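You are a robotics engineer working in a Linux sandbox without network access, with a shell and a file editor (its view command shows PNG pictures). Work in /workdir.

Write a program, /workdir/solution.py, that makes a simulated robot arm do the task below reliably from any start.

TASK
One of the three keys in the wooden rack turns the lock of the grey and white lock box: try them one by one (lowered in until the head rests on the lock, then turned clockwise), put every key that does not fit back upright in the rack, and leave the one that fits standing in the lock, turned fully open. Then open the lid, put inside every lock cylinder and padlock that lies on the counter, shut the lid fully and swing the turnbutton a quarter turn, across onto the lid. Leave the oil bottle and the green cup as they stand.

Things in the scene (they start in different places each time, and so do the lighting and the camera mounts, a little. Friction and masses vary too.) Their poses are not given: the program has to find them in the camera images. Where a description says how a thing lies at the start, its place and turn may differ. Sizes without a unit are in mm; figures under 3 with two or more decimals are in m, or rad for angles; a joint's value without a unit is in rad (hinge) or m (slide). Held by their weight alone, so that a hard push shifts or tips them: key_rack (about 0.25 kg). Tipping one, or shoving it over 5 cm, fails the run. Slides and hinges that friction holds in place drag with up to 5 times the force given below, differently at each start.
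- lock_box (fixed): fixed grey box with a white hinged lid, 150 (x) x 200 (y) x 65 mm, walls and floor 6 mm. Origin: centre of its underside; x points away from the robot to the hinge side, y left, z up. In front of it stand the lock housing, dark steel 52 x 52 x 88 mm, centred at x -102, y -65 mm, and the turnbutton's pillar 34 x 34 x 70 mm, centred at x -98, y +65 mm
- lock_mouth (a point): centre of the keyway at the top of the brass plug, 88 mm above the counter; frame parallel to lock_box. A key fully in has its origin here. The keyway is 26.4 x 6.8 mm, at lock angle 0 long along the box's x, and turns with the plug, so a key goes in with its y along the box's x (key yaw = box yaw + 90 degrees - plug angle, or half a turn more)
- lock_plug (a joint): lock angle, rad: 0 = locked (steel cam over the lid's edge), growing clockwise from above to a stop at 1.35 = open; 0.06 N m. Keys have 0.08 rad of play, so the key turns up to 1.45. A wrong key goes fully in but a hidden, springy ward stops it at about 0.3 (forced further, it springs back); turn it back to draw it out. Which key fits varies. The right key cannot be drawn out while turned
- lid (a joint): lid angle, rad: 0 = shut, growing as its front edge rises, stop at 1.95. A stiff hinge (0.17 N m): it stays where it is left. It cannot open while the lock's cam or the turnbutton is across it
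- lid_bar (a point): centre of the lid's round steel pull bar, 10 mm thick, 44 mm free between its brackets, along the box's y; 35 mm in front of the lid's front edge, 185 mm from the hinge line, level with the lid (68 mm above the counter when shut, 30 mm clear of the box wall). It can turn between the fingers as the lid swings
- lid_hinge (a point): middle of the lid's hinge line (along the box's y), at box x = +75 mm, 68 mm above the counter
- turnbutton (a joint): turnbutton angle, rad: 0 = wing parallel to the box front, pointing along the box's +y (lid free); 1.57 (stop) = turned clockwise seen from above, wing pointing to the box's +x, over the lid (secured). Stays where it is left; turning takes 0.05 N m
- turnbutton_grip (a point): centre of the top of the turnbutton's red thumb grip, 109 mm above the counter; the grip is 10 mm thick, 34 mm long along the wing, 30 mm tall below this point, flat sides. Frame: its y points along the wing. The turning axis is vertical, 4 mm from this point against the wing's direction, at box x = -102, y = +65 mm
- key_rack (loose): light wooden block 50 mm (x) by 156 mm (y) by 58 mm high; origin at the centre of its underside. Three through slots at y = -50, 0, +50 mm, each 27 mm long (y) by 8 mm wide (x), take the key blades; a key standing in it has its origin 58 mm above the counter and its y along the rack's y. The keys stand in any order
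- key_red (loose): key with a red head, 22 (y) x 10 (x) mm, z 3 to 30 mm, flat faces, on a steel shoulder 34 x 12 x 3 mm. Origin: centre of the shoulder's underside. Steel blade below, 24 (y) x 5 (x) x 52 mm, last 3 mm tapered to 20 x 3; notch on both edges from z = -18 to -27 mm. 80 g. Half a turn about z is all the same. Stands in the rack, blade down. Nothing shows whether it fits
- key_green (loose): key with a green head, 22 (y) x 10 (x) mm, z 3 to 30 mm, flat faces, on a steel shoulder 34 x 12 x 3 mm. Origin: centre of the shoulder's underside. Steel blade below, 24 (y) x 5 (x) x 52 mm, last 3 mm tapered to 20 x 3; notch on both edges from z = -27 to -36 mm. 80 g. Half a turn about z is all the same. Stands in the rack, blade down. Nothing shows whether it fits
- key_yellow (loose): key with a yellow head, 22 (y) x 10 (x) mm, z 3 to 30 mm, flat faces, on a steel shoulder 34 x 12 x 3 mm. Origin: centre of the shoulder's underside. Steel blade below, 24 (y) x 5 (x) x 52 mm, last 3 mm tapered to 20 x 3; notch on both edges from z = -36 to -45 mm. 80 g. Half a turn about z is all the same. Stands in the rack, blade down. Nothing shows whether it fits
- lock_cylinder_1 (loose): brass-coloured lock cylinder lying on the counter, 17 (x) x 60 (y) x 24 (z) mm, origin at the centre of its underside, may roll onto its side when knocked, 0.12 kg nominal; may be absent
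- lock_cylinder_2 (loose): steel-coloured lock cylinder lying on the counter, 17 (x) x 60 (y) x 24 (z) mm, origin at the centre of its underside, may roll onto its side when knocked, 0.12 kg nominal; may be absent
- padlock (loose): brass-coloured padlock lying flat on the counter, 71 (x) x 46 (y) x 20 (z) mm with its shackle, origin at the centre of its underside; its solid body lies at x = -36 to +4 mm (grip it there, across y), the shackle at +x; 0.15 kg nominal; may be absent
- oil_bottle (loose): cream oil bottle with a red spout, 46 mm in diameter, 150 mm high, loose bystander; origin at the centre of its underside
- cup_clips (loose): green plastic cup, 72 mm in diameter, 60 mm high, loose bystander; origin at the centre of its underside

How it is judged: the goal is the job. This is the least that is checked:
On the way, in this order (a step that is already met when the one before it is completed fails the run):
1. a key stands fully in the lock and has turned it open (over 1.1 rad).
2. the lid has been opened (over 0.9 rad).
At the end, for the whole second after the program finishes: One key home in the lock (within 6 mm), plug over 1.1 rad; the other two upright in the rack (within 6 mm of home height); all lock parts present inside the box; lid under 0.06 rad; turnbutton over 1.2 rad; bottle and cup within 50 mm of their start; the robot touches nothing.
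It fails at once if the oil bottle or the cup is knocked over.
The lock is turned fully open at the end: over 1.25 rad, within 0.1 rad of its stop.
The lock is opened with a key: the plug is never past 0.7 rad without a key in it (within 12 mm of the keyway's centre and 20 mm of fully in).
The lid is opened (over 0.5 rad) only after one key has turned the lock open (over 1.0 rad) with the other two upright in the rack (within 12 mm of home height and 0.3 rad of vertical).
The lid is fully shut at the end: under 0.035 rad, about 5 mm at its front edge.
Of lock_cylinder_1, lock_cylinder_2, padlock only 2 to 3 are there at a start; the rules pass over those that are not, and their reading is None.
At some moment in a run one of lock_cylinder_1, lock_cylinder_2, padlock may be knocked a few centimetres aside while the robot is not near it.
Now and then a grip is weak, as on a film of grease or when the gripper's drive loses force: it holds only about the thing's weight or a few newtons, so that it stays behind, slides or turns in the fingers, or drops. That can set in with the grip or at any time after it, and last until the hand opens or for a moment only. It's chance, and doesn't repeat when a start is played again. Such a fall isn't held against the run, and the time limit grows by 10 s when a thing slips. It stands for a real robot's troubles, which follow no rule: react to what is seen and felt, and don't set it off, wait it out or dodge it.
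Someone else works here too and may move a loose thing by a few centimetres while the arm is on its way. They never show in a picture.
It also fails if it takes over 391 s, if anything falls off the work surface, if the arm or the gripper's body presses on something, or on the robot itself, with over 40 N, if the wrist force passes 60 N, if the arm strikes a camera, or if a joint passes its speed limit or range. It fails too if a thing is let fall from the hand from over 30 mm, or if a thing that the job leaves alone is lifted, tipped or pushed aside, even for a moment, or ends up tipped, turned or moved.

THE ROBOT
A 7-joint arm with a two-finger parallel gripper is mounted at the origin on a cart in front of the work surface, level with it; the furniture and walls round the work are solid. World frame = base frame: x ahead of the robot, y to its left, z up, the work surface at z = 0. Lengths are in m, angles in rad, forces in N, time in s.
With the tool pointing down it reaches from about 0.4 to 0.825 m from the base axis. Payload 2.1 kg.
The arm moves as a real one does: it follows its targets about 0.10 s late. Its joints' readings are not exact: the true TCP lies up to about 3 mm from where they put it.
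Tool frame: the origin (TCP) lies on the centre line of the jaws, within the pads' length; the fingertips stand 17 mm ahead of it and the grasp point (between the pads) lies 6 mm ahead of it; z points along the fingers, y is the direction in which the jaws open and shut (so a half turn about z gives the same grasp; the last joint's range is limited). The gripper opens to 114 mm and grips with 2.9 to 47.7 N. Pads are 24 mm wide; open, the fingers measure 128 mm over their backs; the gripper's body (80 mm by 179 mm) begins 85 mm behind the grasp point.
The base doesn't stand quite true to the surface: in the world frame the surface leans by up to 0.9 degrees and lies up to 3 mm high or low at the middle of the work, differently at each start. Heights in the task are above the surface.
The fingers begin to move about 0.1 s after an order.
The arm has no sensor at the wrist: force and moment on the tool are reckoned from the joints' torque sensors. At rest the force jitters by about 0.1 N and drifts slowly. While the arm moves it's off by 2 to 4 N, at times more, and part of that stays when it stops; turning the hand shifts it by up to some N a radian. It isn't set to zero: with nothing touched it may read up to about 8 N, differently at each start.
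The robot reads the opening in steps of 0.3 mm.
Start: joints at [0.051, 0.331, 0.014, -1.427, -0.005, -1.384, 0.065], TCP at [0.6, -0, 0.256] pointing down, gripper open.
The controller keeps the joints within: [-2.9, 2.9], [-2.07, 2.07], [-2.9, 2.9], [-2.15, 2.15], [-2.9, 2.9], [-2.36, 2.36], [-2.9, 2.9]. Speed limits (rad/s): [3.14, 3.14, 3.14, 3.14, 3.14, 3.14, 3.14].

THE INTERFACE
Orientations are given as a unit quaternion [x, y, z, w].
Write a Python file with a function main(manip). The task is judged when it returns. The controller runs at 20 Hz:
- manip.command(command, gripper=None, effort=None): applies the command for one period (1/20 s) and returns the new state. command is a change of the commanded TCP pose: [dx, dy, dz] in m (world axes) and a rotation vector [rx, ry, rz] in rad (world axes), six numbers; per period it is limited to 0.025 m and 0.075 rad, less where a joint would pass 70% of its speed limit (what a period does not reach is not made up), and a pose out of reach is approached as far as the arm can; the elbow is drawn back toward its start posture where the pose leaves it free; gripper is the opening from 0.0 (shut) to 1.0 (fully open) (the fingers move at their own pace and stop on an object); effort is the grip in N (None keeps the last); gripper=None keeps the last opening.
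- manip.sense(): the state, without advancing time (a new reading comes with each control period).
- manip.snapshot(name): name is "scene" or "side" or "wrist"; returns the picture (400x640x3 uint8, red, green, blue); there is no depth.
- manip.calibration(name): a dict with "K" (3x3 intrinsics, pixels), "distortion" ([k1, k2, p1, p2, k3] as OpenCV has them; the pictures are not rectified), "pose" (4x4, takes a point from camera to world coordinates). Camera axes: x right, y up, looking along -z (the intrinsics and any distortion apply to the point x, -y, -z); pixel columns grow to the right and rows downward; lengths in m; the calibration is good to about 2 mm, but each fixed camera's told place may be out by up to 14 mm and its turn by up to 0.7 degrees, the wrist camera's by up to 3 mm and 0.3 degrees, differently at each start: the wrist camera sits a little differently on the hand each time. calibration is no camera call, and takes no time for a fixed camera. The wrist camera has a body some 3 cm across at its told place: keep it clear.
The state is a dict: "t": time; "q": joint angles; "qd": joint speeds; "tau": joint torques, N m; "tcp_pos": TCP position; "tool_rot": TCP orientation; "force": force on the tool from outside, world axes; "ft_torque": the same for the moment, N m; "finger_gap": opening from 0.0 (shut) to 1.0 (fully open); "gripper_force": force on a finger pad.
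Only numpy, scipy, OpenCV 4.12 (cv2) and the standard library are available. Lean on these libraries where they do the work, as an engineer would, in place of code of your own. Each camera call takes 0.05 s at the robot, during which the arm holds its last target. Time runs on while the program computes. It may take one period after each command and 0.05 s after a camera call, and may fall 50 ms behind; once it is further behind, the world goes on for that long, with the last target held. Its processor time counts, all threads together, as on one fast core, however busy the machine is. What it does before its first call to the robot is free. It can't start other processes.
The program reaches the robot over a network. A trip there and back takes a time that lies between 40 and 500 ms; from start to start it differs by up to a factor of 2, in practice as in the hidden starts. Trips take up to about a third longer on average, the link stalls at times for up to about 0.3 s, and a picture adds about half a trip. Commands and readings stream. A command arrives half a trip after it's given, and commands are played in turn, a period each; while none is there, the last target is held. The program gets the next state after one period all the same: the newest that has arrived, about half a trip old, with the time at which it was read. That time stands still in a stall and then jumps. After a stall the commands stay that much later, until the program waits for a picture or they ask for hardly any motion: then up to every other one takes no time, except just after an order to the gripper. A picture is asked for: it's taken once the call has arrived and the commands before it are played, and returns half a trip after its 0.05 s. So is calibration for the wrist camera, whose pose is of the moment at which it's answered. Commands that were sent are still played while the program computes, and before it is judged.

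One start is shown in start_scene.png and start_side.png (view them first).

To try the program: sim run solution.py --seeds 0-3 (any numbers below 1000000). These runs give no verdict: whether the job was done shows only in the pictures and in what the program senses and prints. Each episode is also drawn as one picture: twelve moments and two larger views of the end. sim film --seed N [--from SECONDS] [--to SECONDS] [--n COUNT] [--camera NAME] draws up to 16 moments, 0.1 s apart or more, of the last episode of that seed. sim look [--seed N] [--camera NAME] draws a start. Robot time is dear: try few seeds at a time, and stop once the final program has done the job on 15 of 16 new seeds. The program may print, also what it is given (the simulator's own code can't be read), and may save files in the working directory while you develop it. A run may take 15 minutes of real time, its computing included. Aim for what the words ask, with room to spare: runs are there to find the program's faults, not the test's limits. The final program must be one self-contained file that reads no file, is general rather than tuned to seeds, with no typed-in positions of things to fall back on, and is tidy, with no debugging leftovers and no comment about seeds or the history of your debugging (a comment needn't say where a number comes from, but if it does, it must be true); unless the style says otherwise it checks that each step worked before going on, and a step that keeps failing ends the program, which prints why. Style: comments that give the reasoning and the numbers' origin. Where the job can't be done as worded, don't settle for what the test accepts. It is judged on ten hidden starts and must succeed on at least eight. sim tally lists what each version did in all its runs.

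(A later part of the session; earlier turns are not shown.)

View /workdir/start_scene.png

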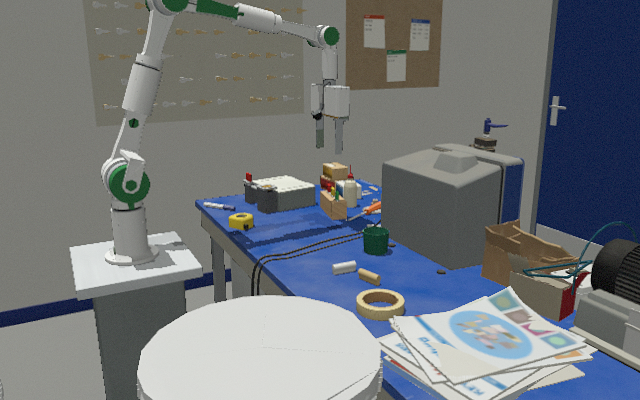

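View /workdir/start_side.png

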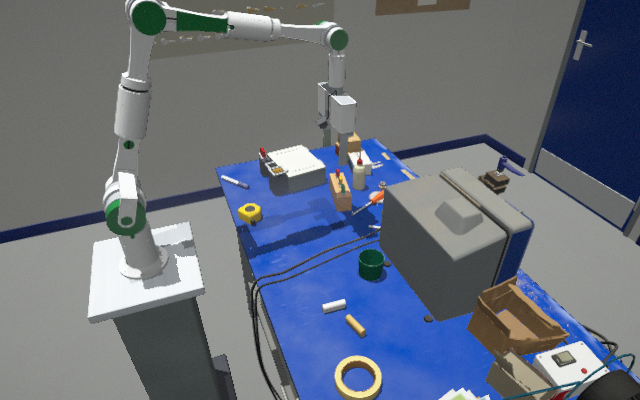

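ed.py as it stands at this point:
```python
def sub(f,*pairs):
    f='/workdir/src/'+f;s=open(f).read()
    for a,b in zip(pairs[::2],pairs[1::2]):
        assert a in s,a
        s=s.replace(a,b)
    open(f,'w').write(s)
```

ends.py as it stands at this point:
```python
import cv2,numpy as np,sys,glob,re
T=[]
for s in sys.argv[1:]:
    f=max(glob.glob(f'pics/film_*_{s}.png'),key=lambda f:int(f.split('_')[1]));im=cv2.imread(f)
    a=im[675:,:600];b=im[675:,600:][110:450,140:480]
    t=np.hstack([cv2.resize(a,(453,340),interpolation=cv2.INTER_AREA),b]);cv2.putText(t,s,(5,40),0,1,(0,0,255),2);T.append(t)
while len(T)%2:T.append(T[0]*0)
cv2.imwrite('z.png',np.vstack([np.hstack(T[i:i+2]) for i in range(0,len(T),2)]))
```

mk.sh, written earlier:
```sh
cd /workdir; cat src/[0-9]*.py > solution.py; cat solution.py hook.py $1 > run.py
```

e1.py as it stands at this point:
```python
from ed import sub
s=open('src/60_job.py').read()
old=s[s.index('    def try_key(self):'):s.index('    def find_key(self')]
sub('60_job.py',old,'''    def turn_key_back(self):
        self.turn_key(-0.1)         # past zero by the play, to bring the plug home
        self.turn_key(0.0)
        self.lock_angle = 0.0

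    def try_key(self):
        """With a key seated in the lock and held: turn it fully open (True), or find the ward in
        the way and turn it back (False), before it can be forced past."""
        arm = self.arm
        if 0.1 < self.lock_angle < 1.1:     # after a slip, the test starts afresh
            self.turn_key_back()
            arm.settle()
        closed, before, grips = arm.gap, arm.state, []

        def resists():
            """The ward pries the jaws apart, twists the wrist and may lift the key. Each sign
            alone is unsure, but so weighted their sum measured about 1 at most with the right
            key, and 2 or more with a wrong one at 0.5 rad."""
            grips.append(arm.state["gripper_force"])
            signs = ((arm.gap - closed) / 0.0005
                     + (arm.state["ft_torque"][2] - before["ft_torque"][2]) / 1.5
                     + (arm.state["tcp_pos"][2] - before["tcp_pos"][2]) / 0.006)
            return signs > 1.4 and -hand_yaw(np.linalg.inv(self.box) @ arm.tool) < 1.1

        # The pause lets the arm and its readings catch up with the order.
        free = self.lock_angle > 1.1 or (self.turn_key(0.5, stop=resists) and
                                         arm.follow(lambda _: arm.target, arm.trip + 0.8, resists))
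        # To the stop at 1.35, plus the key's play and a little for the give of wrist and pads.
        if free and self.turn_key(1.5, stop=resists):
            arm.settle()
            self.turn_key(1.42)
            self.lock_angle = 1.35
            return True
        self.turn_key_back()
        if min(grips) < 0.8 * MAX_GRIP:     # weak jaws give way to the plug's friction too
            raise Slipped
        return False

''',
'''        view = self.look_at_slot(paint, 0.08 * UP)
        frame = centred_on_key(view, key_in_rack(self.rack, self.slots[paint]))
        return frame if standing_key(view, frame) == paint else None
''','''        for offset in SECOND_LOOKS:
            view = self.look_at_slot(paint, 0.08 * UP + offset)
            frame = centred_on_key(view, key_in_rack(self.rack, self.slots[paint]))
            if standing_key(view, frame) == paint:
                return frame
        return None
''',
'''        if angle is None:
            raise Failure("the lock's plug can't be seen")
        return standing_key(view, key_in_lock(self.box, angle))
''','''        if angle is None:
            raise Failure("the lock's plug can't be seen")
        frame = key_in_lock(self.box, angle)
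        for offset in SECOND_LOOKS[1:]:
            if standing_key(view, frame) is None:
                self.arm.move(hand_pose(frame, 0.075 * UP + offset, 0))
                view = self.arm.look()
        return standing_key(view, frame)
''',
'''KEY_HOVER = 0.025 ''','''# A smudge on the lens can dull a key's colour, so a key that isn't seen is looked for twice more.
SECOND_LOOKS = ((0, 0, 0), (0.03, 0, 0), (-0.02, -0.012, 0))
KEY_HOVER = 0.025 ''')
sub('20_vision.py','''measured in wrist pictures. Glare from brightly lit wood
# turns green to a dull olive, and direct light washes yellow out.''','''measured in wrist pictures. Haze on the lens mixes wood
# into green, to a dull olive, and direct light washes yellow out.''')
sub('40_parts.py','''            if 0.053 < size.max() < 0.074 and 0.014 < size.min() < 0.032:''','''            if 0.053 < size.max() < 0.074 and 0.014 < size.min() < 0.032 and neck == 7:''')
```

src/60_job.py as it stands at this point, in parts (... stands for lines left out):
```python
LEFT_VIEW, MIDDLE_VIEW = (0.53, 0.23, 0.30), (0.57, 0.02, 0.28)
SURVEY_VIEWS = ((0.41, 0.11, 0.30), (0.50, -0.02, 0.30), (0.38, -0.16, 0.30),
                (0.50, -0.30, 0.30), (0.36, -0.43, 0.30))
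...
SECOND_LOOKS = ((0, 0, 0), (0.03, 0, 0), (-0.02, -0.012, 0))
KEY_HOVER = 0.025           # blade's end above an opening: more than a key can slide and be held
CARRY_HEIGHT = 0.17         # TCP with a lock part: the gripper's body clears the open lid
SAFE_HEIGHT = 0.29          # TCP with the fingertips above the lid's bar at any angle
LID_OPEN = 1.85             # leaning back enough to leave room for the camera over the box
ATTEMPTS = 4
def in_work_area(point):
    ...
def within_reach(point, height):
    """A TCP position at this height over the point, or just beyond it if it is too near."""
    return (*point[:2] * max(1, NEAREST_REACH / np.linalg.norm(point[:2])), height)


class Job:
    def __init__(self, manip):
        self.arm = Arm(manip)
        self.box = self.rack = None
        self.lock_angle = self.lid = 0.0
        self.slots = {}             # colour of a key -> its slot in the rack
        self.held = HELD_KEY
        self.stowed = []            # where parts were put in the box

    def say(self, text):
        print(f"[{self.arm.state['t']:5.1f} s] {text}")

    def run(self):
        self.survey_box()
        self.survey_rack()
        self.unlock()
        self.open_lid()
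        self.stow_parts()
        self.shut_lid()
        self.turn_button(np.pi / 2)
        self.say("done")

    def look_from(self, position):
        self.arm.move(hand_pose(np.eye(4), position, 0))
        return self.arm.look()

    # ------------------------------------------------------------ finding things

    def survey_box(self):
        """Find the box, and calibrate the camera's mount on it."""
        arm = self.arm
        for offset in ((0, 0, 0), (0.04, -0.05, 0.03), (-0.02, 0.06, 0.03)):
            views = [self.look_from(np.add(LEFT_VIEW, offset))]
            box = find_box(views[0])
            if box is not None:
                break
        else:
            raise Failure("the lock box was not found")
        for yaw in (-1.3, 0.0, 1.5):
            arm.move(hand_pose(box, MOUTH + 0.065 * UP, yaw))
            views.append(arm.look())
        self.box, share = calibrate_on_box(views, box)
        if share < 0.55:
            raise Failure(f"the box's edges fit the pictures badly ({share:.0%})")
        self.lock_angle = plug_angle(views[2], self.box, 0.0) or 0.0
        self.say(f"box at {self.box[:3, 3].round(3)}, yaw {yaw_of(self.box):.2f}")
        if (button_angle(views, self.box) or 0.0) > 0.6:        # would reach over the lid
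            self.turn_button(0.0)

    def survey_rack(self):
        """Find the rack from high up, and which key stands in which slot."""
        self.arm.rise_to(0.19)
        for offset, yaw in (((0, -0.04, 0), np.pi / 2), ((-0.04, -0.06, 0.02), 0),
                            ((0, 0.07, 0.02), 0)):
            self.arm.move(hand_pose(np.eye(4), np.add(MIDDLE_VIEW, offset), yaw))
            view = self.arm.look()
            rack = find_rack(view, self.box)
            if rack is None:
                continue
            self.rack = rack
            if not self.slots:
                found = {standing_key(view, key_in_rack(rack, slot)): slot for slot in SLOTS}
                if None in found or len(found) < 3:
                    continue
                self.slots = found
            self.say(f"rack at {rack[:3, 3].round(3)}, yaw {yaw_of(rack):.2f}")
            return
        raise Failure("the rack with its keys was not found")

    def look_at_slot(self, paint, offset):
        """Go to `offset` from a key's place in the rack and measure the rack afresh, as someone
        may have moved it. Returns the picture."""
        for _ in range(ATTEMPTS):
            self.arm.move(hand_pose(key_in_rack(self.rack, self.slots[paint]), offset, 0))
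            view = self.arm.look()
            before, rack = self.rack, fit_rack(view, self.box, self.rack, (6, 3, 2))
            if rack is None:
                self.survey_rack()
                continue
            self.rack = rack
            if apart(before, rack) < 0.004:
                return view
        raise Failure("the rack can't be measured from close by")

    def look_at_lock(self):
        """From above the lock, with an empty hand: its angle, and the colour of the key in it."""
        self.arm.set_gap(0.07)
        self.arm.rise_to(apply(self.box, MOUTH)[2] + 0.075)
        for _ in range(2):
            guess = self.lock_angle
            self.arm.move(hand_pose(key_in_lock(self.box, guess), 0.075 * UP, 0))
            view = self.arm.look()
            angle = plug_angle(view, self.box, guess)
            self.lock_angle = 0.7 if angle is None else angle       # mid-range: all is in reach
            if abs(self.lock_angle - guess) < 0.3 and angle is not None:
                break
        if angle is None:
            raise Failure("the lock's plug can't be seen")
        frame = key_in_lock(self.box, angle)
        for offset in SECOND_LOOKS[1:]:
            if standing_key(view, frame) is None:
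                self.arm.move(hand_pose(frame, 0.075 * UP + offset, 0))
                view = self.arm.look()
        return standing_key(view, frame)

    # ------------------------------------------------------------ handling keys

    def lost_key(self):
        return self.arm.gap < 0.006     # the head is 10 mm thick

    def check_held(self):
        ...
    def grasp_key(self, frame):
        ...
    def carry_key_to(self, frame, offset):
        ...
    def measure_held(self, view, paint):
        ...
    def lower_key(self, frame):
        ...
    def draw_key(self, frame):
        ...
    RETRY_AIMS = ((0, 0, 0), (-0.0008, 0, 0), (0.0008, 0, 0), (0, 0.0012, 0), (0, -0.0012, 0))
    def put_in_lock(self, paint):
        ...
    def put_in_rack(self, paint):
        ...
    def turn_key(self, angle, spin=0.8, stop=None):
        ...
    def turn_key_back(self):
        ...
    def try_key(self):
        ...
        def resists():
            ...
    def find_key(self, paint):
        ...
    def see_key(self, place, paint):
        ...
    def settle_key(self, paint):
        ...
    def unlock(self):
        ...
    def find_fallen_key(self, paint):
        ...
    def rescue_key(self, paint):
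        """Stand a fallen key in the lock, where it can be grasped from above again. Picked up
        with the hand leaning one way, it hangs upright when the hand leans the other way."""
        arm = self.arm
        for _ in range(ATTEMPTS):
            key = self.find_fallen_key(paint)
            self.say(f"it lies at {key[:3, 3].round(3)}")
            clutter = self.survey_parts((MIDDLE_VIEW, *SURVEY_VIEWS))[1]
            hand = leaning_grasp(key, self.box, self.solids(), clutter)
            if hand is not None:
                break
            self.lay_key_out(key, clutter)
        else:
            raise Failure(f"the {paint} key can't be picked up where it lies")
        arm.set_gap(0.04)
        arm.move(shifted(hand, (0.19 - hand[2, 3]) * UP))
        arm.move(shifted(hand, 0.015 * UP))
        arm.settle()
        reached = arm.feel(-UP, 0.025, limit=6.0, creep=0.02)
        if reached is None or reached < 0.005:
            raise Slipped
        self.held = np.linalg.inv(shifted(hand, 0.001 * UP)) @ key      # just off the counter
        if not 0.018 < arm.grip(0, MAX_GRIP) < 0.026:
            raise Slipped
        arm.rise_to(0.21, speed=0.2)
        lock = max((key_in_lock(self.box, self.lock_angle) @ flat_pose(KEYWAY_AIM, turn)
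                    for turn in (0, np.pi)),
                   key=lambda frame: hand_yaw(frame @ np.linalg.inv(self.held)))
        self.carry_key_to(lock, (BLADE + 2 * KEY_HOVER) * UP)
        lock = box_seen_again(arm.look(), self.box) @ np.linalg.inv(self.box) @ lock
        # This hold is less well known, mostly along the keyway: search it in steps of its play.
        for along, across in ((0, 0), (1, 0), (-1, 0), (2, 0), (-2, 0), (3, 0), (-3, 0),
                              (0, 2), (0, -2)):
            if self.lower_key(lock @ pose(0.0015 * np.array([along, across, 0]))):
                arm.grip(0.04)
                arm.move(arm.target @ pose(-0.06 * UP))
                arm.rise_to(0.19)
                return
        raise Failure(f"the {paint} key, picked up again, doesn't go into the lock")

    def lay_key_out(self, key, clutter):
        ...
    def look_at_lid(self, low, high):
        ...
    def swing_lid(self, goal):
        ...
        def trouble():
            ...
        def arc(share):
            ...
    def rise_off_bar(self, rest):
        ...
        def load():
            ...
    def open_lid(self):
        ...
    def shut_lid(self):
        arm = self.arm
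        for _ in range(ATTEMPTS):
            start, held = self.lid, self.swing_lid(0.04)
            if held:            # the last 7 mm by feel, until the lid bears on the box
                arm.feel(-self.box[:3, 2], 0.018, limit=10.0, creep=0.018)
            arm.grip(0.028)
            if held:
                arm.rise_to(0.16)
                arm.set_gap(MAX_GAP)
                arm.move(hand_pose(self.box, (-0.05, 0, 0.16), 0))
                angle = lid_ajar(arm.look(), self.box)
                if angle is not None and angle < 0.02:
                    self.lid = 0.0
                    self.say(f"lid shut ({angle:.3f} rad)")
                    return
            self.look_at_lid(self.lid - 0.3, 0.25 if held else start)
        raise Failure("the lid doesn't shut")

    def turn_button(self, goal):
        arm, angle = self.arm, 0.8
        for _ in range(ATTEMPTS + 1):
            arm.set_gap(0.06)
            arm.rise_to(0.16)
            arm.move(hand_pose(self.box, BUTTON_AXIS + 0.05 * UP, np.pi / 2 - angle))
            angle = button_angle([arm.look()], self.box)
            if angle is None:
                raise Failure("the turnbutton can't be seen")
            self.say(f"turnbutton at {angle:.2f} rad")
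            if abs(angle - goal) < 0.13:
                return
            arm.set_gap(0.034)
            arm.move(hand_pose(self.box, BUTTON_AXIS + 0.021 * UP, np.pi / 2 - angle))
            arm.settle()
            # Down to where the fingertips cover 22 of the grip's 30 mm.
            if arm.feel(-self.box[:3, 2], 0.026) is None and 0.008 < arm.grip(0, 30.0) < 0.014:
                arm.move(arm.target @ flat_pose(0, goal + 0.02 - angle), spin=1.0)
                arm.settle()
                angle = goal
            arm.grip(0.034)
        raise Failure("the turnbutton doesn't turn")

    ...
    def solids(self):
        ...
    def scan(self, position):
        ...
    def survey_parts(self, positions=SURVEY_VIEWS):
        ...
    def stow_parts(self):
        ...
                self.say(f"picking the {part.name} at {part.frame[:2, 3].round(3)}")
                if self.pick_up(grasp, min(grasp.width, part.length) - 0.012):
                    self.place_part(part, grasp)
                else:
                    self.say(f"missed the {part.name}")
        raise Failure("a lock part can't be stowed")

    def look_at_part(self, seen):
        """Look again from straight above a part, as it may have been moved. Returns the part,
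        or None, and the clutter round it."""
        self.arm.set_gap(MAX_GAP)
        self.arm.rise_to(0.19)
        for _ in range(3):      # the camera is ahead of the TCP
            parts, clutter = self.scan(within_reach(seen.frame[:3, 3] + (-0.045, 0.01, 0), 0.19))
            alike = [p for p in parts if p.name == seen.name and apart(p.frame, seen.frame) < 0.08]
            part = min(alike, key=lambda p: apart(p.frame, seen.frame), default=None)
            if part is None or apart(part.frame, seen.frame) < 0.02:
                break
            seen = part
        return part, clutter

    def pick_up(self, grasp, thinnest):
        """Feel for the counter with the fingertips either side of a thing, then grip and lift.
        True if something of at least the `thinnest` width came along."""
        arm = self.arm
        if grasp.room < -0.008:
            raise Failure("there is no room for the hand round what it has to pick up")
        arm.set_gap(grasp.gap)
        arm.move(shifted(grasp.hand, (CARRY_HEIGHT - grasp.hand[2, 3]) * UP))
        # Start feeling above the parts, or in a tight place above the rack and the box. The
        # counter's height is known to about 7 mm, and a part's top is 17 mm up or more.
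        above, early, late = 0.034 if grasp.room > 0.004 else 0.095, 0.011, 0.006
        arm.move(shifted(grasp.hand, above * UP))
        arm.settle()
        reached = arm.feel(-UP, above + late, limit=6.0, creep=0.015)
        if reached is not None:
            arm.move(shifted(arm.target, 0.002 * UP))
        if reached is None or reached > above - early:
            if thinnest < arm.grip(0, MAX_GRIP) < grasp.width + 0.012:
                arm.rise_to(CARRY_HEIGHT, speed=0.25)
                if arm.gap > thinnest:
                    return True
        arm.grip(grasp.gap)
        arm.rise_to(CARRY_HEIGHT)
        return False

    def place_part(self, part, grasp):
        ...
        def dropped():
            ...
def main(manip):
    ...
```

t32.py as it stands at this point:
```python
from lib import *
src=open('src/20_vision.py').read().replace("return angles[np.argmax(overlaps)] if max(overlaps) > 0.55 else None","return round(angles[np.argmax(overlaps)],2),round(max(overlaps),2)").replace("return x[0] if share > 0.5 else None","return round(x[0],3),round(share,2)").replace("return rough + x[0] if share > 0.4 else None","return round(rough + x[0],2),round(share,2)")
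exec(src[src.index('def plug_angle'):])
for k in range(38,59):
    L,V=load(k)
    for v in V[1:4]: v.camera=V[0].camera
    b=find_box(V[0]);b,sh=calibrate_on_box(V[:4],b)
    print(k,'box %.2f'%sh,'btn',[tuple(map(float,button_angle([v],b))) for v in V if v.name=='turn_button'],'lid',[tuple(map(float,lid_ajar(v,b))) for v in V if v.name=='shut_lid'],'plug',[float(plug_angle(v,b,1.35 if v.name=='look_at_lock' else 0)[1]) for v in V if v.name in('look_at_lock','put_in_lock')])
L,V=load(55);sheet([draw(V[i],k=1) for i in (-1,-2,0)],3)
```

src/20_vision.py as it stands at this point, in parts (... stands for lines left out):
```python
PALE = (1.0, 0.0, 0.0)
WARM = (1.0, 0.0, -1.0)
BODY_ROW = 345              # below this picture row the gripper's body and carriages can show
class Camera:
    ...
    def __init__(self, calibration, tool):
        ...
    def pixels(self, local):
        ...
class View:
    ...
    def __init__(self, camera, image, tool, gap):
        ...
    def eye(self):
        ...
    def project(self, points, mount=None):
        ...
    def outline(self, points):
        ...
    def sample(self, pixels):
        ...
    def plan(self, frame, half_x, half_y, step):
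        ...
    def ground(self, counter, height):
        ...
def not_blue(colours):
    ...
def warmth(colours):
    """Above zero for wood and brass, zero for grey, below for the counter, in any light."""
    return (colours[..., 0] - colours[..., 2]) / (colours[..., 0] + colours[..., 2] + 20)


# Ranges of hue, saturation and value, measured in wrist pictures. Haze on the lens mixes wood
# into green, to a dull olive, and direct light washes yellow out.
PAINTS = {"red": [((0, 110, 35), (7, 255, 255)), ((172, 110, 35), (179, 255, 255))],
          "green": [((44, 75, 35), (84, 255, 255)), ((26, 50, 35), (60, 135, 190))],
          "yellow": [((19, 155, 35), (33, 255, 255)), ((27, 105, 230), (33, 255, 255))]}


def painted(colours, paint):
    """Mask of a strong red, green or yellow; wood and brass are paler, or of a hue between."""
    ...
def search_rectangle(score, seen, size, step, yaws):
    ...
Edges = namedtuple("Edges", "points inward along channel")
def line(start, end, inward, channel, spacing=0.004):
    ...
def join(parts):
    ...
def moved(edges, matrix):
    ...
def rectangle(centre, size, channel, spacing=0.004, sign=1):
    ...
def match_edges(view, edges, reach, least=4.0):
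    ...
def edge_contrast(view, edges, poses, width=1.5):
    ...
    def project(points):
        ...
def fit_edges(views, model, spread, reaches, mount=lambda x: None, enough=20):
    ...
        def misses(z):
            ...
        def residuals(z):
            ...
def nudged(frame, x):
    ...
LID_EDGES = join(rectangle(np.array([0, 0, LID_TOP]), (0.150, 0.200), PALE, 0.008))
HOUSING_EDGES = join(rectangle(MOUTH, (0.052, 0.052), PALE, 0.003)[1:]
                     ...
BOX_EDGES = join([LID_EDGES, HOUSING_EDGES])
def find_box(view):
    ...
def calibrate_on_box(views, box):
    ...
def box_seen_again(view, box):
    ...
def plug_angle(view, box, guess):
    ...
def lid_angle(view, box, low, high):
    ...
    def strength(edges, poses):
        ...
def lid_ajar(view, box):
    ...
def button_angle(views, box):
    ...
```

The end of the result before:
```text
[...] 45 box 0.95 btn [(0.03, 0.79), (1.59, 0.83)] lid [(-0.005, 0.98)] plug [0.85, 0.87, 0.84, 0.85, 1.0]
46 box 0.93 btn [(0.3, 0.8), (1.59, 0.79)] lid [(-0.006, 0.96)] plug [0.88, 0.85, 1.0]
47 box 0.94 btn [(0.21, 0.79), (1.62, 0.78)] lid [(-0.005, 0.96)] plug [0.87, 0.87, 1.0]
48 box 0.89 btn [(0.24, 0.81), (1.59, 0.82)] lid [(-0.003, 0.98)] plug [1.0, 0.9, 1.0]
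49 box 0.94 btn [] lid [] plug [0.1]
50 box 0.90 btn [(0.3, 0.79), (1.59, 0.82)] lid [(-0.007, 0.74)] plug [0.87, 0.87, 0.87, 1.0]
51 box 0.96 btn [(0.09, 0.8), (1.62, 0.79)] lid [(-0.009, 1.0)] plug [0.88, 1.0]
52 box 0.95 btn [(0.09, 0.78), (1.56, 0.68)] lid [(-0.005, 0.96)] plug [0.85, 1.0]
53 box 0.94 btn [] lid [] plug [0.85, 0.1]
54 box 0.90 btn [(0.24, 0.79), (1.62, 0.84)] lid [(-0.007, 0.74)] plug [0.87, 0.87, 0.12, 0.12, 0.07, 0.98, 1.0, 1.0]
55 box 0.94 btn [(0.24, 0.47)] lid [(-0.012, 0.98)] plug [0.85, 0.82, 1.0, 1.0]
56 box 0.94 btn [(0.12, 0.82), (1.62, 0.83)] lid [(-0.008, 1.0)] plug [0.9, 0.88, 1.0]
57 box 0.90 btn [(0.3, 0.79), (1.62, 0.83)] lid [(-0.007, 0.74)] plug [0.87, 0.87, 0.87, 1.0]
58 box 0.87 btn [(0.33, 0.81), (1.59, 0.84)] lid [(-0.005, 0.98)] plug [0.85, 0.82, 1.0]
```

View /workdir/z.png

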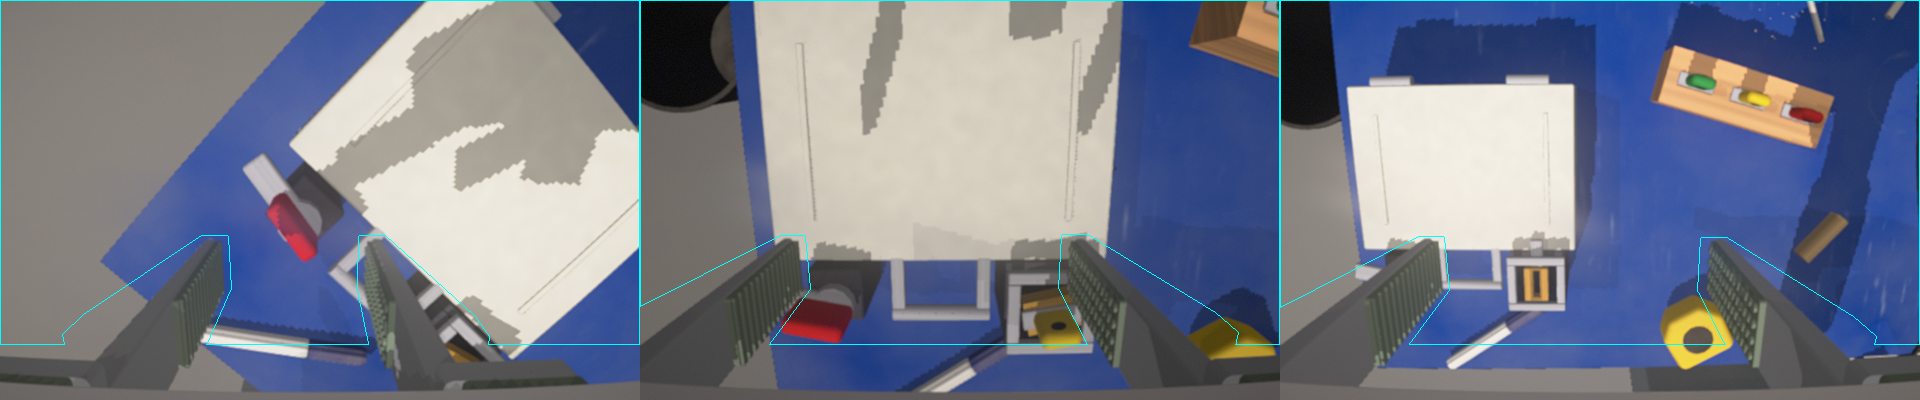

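```bash
cd /workdir && cat > e1.py <<'EOF'
from ed import sub
s=open('src/60_job.py').read()
old=s[s.index('    def look_at_lock(self):'):s.index('    # ------------------------------------------------------------ handling keys')]
sub('60_job.py',old,'''    def look_at_lock(self):
        """From above the lock, with an empty hand: its angle, and the colour of the key in it."""
        def measure(view):
            angle = plug_angle(view, self.box, self.lock_angle)
            if angle is not None:
                self.lock_angle = angle
                return standing_key(view, key_in_lock(self.box, angle))
            self.lock_angle = 0.7       # mid-range: from here the search covers all angles
            return None

        self.arm.set_gap(0.07)
        self.arm.rise_to(apply(self.box, MOUTH)[2] + 0.075)
        for _ in range(2):      # again if the hand wasn't in line with the plug
            guess = self.lock_angle
            paint = self.look_for(hand_pose(key_in_lock(self.box, guess), 0.075 * UP, 0), measure)
            if abs(self.lock_angle - guess) < 0.3:
                break
        return paint

''',
'''        return self.arm.look()

''','''        return self.arm.look()

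    def look_for(self, hand, measure):
        """measure(picture) from this pose of the hand, or, while that is None, from beside it."""
        for offset in LOOK_OFFSETS:
            self.arm.move(hand @ pose(offset))
            result = measure(self.arm.look())
            if result is not None:
                break
        return result

''',
'''# A smudge on the lens can dull a key's colour, so a key that isn't seen is looked for twice more.
SECOND_LOOKS = ((0, 0, 0), (0.03, 0, 0), (-0.02, -0.012, 0))
''','''# A smudge on the lens can hide a thing, so what isn't seen is looked for twice more, from aside.
LOOK_OFFSETS = np.array([(0, 0, 0), (0.03, 0, 0), (-0.02, -0.012, 0)])
''','for offset in SECOND_LOOKS:','for offset in LOOK_OFFSETS:',
'''            arm.move(hand_pose(self.box, BUTTON_AXIS + 0.05 * UP, np.pi / 2 - angle))
            angle = button_angle([arm.look()], self.box)
''','''            angle = self.look_for(hand_pose(self.box, BUTTON_AXIS + 0.05 * UP, np.pi / 2 - angle),
                                  lambda view: button_angle([view], self.box))
''',
'''                arm.move(hand_pose(self.box, (-0.05, 0, 0.16), 0))
                angle = lid_ajar(arm.look(), self.box)
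''','''                angle = self.look_for(hand_pose(self.box, (-0.05, 0, 0.16), 0),
                                      lambda view: lid_ajar(view, self.box))
''',
'''        for _ in range(ATTEMPTS):
            self.arm.move(hand_pose(key_in_rack(self.rack, self.slots[paint]), offset, 0))
''','''        for attempt in range(ATTEMPTS):
            back = (-0.015 * max(attempt - 1, 0), 0, 0)     # shows more of the rack
            slot = key_in_rack(self.rack, self.slots[paint])
            self.arm.move(hand_pose(slot, np.add(offset, back), 0))
''')
s=open('src/60_job.py').read()
old=s[s.index('        for _ in range(3):      # the camera is ahead'):s.index('    def pick_up(')]
sub('60_job.py',old,'''        for aside in (0.01, 0.05, -0.04):       # the camera is ahead of the TCP
            parts, clutter = self.scan(within_reach(seen.frame[:3, 3] + (-0.045, aside, 0), 0.19))
            alike = [p for p in parts if p.name == seen.name and apart(p.frame, seen.frame) < 0.08]
            part = min(alike, key=lambda p: apart(p.frame, seen.frame), default=None)
            if part is not None:
                break
        return part, clutter

''')
sub('20_vision.py','((172, 110, 35), (179, 255, 255))','((165, 110, 35), (179, 255, 255))',
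'''Haze on the lens mixes wood
# into green, to a dull olive, and direct light washes yellow out.''','''A smudge on the lens mixes in
# the surroundings (green turns olive, red turns purplish), and direct light washes yellow out.''')
EOF
python3 e1.py; python3 t32.py | grep -E '^5[25] '; grep -n "def look_at_part" -A16 src/60_job.py
```

```text
52 box 0.95 btn [(0.09, 0.8), (1.56, 0.7)] lid [(-0.005, 0.96)] plug [0.85, 1.0]
55 box 0.94 btn [(0.24, 0.68)] lid [(-0.012, 0.98)] plug [0.85, 0.82, 1.0, 1.0]
636:    def look_at_part(self, seen):
637-        """Look again from straight above a part, as it may have been moved. Returns the part,
638-        or None, and the clutter round it."""
639-        self.arm.set_gap(MAX_GAP)
640-        self.arm.rise_to(0.19)
641-        for aside in (0.01, 0.05, -0.04):       # the camera is ahead of the TCP
642-            parts, clutter = self.scan(within_reach(seen.frame[:3, 3] + (-0.045, aside, 0), 0.19))
643-            alike = [p for p in parts if p.name == seen.name and apart(p.frame, seen.frame) < 0.08]
644-            part = min(alike, key=lambda p: apart(p.frame, seen.frame), default=None)
645-            if part is not None:
646-                break
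647-        return part, clutter
648-
649-    def pick_up(self, grasp, thinnest):
650-        """Feel for the counter with the fingertips either side of a thing, then grip and lift.
651-        True if something of at least the `thinnest` width came along."""
652-        arm = self.arm
```

```bash
cd /workdir && python3 - <<'EOF'
from ed import sub
s=open('src/60_job.py').read()
old=s[s.index('    def look_at_part(self'):s.index('    def pick_up(')]
sub('60_job.py',old,'''    def look_at_part(self, seen):
        """Look again from straight above a part, as it may have been moved, and from either side
        if it isn't seen. Returns the part, or None, and the clutter round it."""
        self.arm.set_gap(MAX_GAP)
        self.arm.rise_to(0.19)
        asides = [0.01, 0.05, -0.04]
        for _ in range(ATTEMPTS):       # the camera is ahead of the TCP
            place = within_reach(seen.frame[:3, 3] + (-0.045, asides[0], 0), 0.19)
            parts, clutter = self.scan(place)
            alike = [p for p in parts if p.name == seen.name and apart(p.frame, seen.frame) < 0.08]
            part = min(alike, key=lambda p: apart(p.frame, seen.frame), default=None)
            if part is None:
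                asides.pop(0)
            elif apart(part.frame, seen.frame) < 0.02:
                break
            else:
                seen = part
            if not asides:
                break
        return part, clutter

''')
EOF
sh mk.sh; awk 'length>100' solution.py; grep -c SECOND_LOOKS solution.py; grep -n "look_for" solution.py; python3 -m py_compile solution.py && sim run solution.py --seeds 106,200-206
```

```text
0
1062:    def look_for(self, hand, measure):
1145:            paint = self.look_for(hand_pose(key_in_lock(self.box, guess), 0.075 * UP, 0), measure)
1550:                angle = self.look_for(hand_pose(self.box, (-0.05, 0, 0.16), 0),
1564:            angle = self.look_for(hand_pose(self.box, BUTTON_AXIS + 0.05 * UP, np.pi / 2 - angle),
seed 106: ran (206.92 s, 0.38 s of it while the program computed)
  peaks (forces smoothed over 0.04 s; joint_speed as a share of its limit): {'wrist_N': 21.03, 'joint_speed': 0.53}; upsets: ['lock_cylinder_1 knocked at 48.2 s']
  printed:
    [ 12.8 s] box at [0.54  0.335 0.003], yaw -0.01
    [ 16.7 s] rack at [0.602 0.076 0.001], yaw -0.27
    [ 49.5 s] the green key doesn't fit and is back in the rack
    [ 76.5 s] the yellow key fits: lock open at 1.35 rad
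    [ 92.8 s] lid open
    [107.1 s] on the counter: padlock, cylinder, cylinder
    [109.1 s] picking the padlock at [ 0.451 -0.291]
    [132.6 s] picking the cylinder at [ 0.371 -0.347]
    [155.4 s] picking the cylinder at [ 0.517 -0.005]
    [192.5 s] lid shut (-0.012 rad)
    [194.5 s] turnbutton at 0.24 rad
    [205.5 s] turnbutton at 1.65 rad
    [205.5 s] done
seed 200: ran (165.48 s, 0.53 s of it while the program computed)
  peaks (forces smoothed over 0.04 s; joint_speed as a share of its limit): {'wrist_N': 21.93, 'joint_speed': 0.53}
  printed:
    [ 13.5 s] box at [ 0.54   0.251 -0.001], yaw -0.12
    [ 17.2 s] rack at [ 0.518 -0.026 -0.001], yaw -0.27
    [ 43.1 s] the green key fits: lock open at 1.35 rad
    [ 59.9 s] lid open
    [ 74.1 s] on the counter: cylinder, padlock
    [ 76.6 s] picking the cylinder at [ 0.385 -0.292]
    [ 97.3 s] picking the padlock at [0.47  0.107]
    [128.3 s] on the counter: nothing
    [150.2 s] lid shut (-0.010 rad)
    [152.8 s] turnbutton at 0.39 rad
    [164.1 s] turnbutton at 1.65 rad
    [164.1 s] done
seed 201: ran (161.39 s, 0.5 s of it while the program computed)
  peaks (forces smoothed over 0.04 s; joint_speed as a share of its limit): {'wrist_N': 22.64, 'joint_speed': 0.51}; upsets: ['lock_cylinder_2 knocked at 11.5 s']
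  printed:
    [ 12.4 s] box at [ 0.534  0.267 -0.002], yaw 0.04
    [ 16.1 s] rack at [ 0.572  0.006 -0.003], yaw 0.10
    [ 38.6 s] the red key fits: lock open at 1.35 rad
    [ 55.3 s] lid open
    [ 70.2 s] on the counter: cylinder, cylinder
    [ 72.4 s] picking the cylinder at [ 0.334 -0.362]
    [ 96.2 s] picking the cylinder at [ 0.453 -0.127]
    [125.9 s] on the counter: nothing
    [147.6 s] lid shut (-0.006 rad)
    [149.6 s] turnbutton at 0.15 rad
    [160.0 s] turnbutton at 1.62 rad
    [160.0 s] done
seed 202: ran (231.82 s, 0.5 s of it while the program computed)
  peaks (forces smoothed over 0.04 s; joint_speed as a share of its limit): {'wrist_N': 16.42, 'joint_speed': 0.54}; upsets: ['lock_cylinder_1 knocked at 36.1 s']
  printed:
    [ 12.8 s] box at [ 0.599  0.245 -0.003], yaw 0.08
    [ 16.0 s] rack at [ 0.637 -0.003 -0.003], yaw -0.23
    [ 50.2 s] the red key doesn't fit and is back in the rack
    [ 83.5 s] the yellow key doesn't fit and is back in the rack
    [107.0 s] the green key fits: lock open at 1.35 rad
    [123.2 s] lid open
    [138.1 s] on the counter: cylinder, padlock
    [140.4 s] picking the cylinder at [ 0.456 -0.287]
    [161.3 s] picking the padlock at [0.493 0.042]
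    [192.2 s] on the counter: nothing
    [216.1 s] lid shut (-0.003 rad)
    [218.4 s] turnbutton at 0.21 rad
    [230.4 s] turnbutton at 1.59 rad
    [230.4 s] done
seed 203: ran (177.42 s, 0.54 s of it while the program computed)
  peaks (forces smoothed over 0.04 s; joint_speed as a share of its limit): {'wrist_N': 18.6, 'joint_speed': 0.47}; upsets: ['padlock knocked at 15.7 s', 'lock_cylinder_1 was moved 23 mm at 74.1 s']
  printed:
    [ 13.4 s] box at [ 0.59   0.254 -0.004], yaw -0.10
    [ 16.4 s] rack at [ 0.457 -0.017 -0.002], yaw 0.08
    [ 41.6 s] the green key fits: lock open at 1.35 rad
    [ 58.5 s] lid open
    [ 72.9 s] on the counter: cylinder, padlock, cylinder
    [ 76.6 s] picking the cylinder at [ 0.414 -0.302]
    [101.7 s] picking the padlock at [ 0.436 -0.41 ]
    [124.0 s] picking the cylinder at [0.532 0.042]
    [162.1 s] lid shut (-0.009 rad)
    [164.7 s] turnbutton at 0.30 rad
    [176.0 s] turnbutton at 1.59 rad
    [176.0 s] done
seed 204: ran (155.66 s, 0.51 s of it while the program computed)
  peaks (forces smoothed over 0.04 s; joint_speed as a share of its limit): {'wrist_N': 26.87, 'joint_speed': 0.51}; upsets: ['lock_cylinder_1 knocked at 25.5 s']
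  printed:
    [ 14.1 s] box at [0.556 0.291 0.002], yaw -0.10
    [ 18.2 s] rack at [ 0.511 -0.004  0.001], yaw -0.05
    [ 44.7 s] the red key fits: lock open at 1.35 rad
    [ 61.5 s] lid open
    [ 76.7 s] on the counter: cylinder
    [ 78.8 s] picking the cylinder at [ 0.362 -0.404]
    [116.7 s] on the counter: nothing
    [116.7 s] fewer than two parts were stowed; another may have fallen
    [140.7 s] lid shut (-0.010 rad)
    [143.4 s] turnbutton at 0.33 rad
    [154.2 s] turnbutton at 1.62 rad
    [154.2 s] done
seed 205: ran (214.85 s, 0.77 s of it while the program computed)
  peaks (forces smoothed over 0.04 s; joint_speed as a share of its limit): {'wrist_N': 25.88, 'joint_speed': 0.55}; upsets: ['lock_cylinder_1 knocked at 14.4 s', 'lock_cylinder_1 was moved 21 mm at 120.7 s']
  printed:
    [ 13.0 s] box at [0.556 0.345 0.001], yaw -0.12
    [ 17.3 s] rack at [0.513 0.063 0.001], yaw -0.21
    [ 24.5 s] the yellow key has slipped
    [ 27.1 s] it stands in the rack
    [ 44.1 s] the yellow key has slipped
    [ 47.0 s] it stands in the lock
    [ 67.7 s] the yellow key doesn't fit and is back in the rack
    [ 90.1 s] the red key fits: lock open at 1.35 rad
    [106.0 s] lid open
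    [119.8 s] on the counter: cylinder, cylinder
    [123.2 s] picking the cylinder at [ 0.466 -0.426]
    [147.3 s] picking the cylinder at [ 0.405 -0.286]
    [178.9 s] on the counter: nothing
    [200.9 s] lid shut (-0.009 rad)
    [203.0 s] turnbutton at 0.21 rad
    [213.5 s] turnbutton at 1.62 rad
    [213.5 s] done
seed 206: ran (154.49 s, 0.53 s of it while the program computed)
  peaks (forces smoothed over 0.04 s; joint_speed as a share of its limit): {'wrist_N': 22.96, 'joint_speed': 0.5}; upsets: ['padlock knocked at 64.0 s', 'lock_cylinder_1 was moved 22 mm at 68.7 s']
  printed:
    [ 12.7 s] box at [ 0.573  0.283 -0.004], yaw -0.06
    [ 15.7 s] rack at [ 0.576  0.036 -0.004], yaw -0.28
    [ 38.3 s] the red key fits: lock open at 1.35 rad
    [ 54.5 s] lid open
    [ 67.5 s] on the counter: cylinder, padlock
    [ 71.0 s] picking the cylinder at [ 0.471 -0.245]
    [ 91.9 s] picking the padlock at [ 0.4   -0.088]
    [119.0 s] on the counter: nothing
    [140.4 s] lid shut (-0.009 rad)
    [143.0 s] turnbutton at 0.36 rad
    [153.1 s] turnbutton at 1.62 rad
    [153.1 s] done
seed 106 drawn, picture: /workdir/pics/film_79_106.png
seed 200 drawn, picture: /workdir/pics/film_79_200.png
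seed 201 drawn, picture: /workdir/pics/film_79_201.png
seed 202 drawn, picture: /workdir/pics/film_79_202.png
seed 203 drawn, picture: /workdir/pics/film_79_203.png
seed 204 drawn, picture: /workdir/pics/film_79_204.png
seed 205 drawn, picture: /workdir/pics/film_79_205.png
seed 206 drawn, picture: /workdir/pics/film_79_206.png
8 run
```

```bash
cd /workdir && python3 ends.py 106 200 201 202 203 204 205 206; sim film --seed 204 --from 25.3 --to 27 --n 4 --camera side
```

View /workdir/z.png

```text
picture: /workdir/pics/part_9_204.png
```

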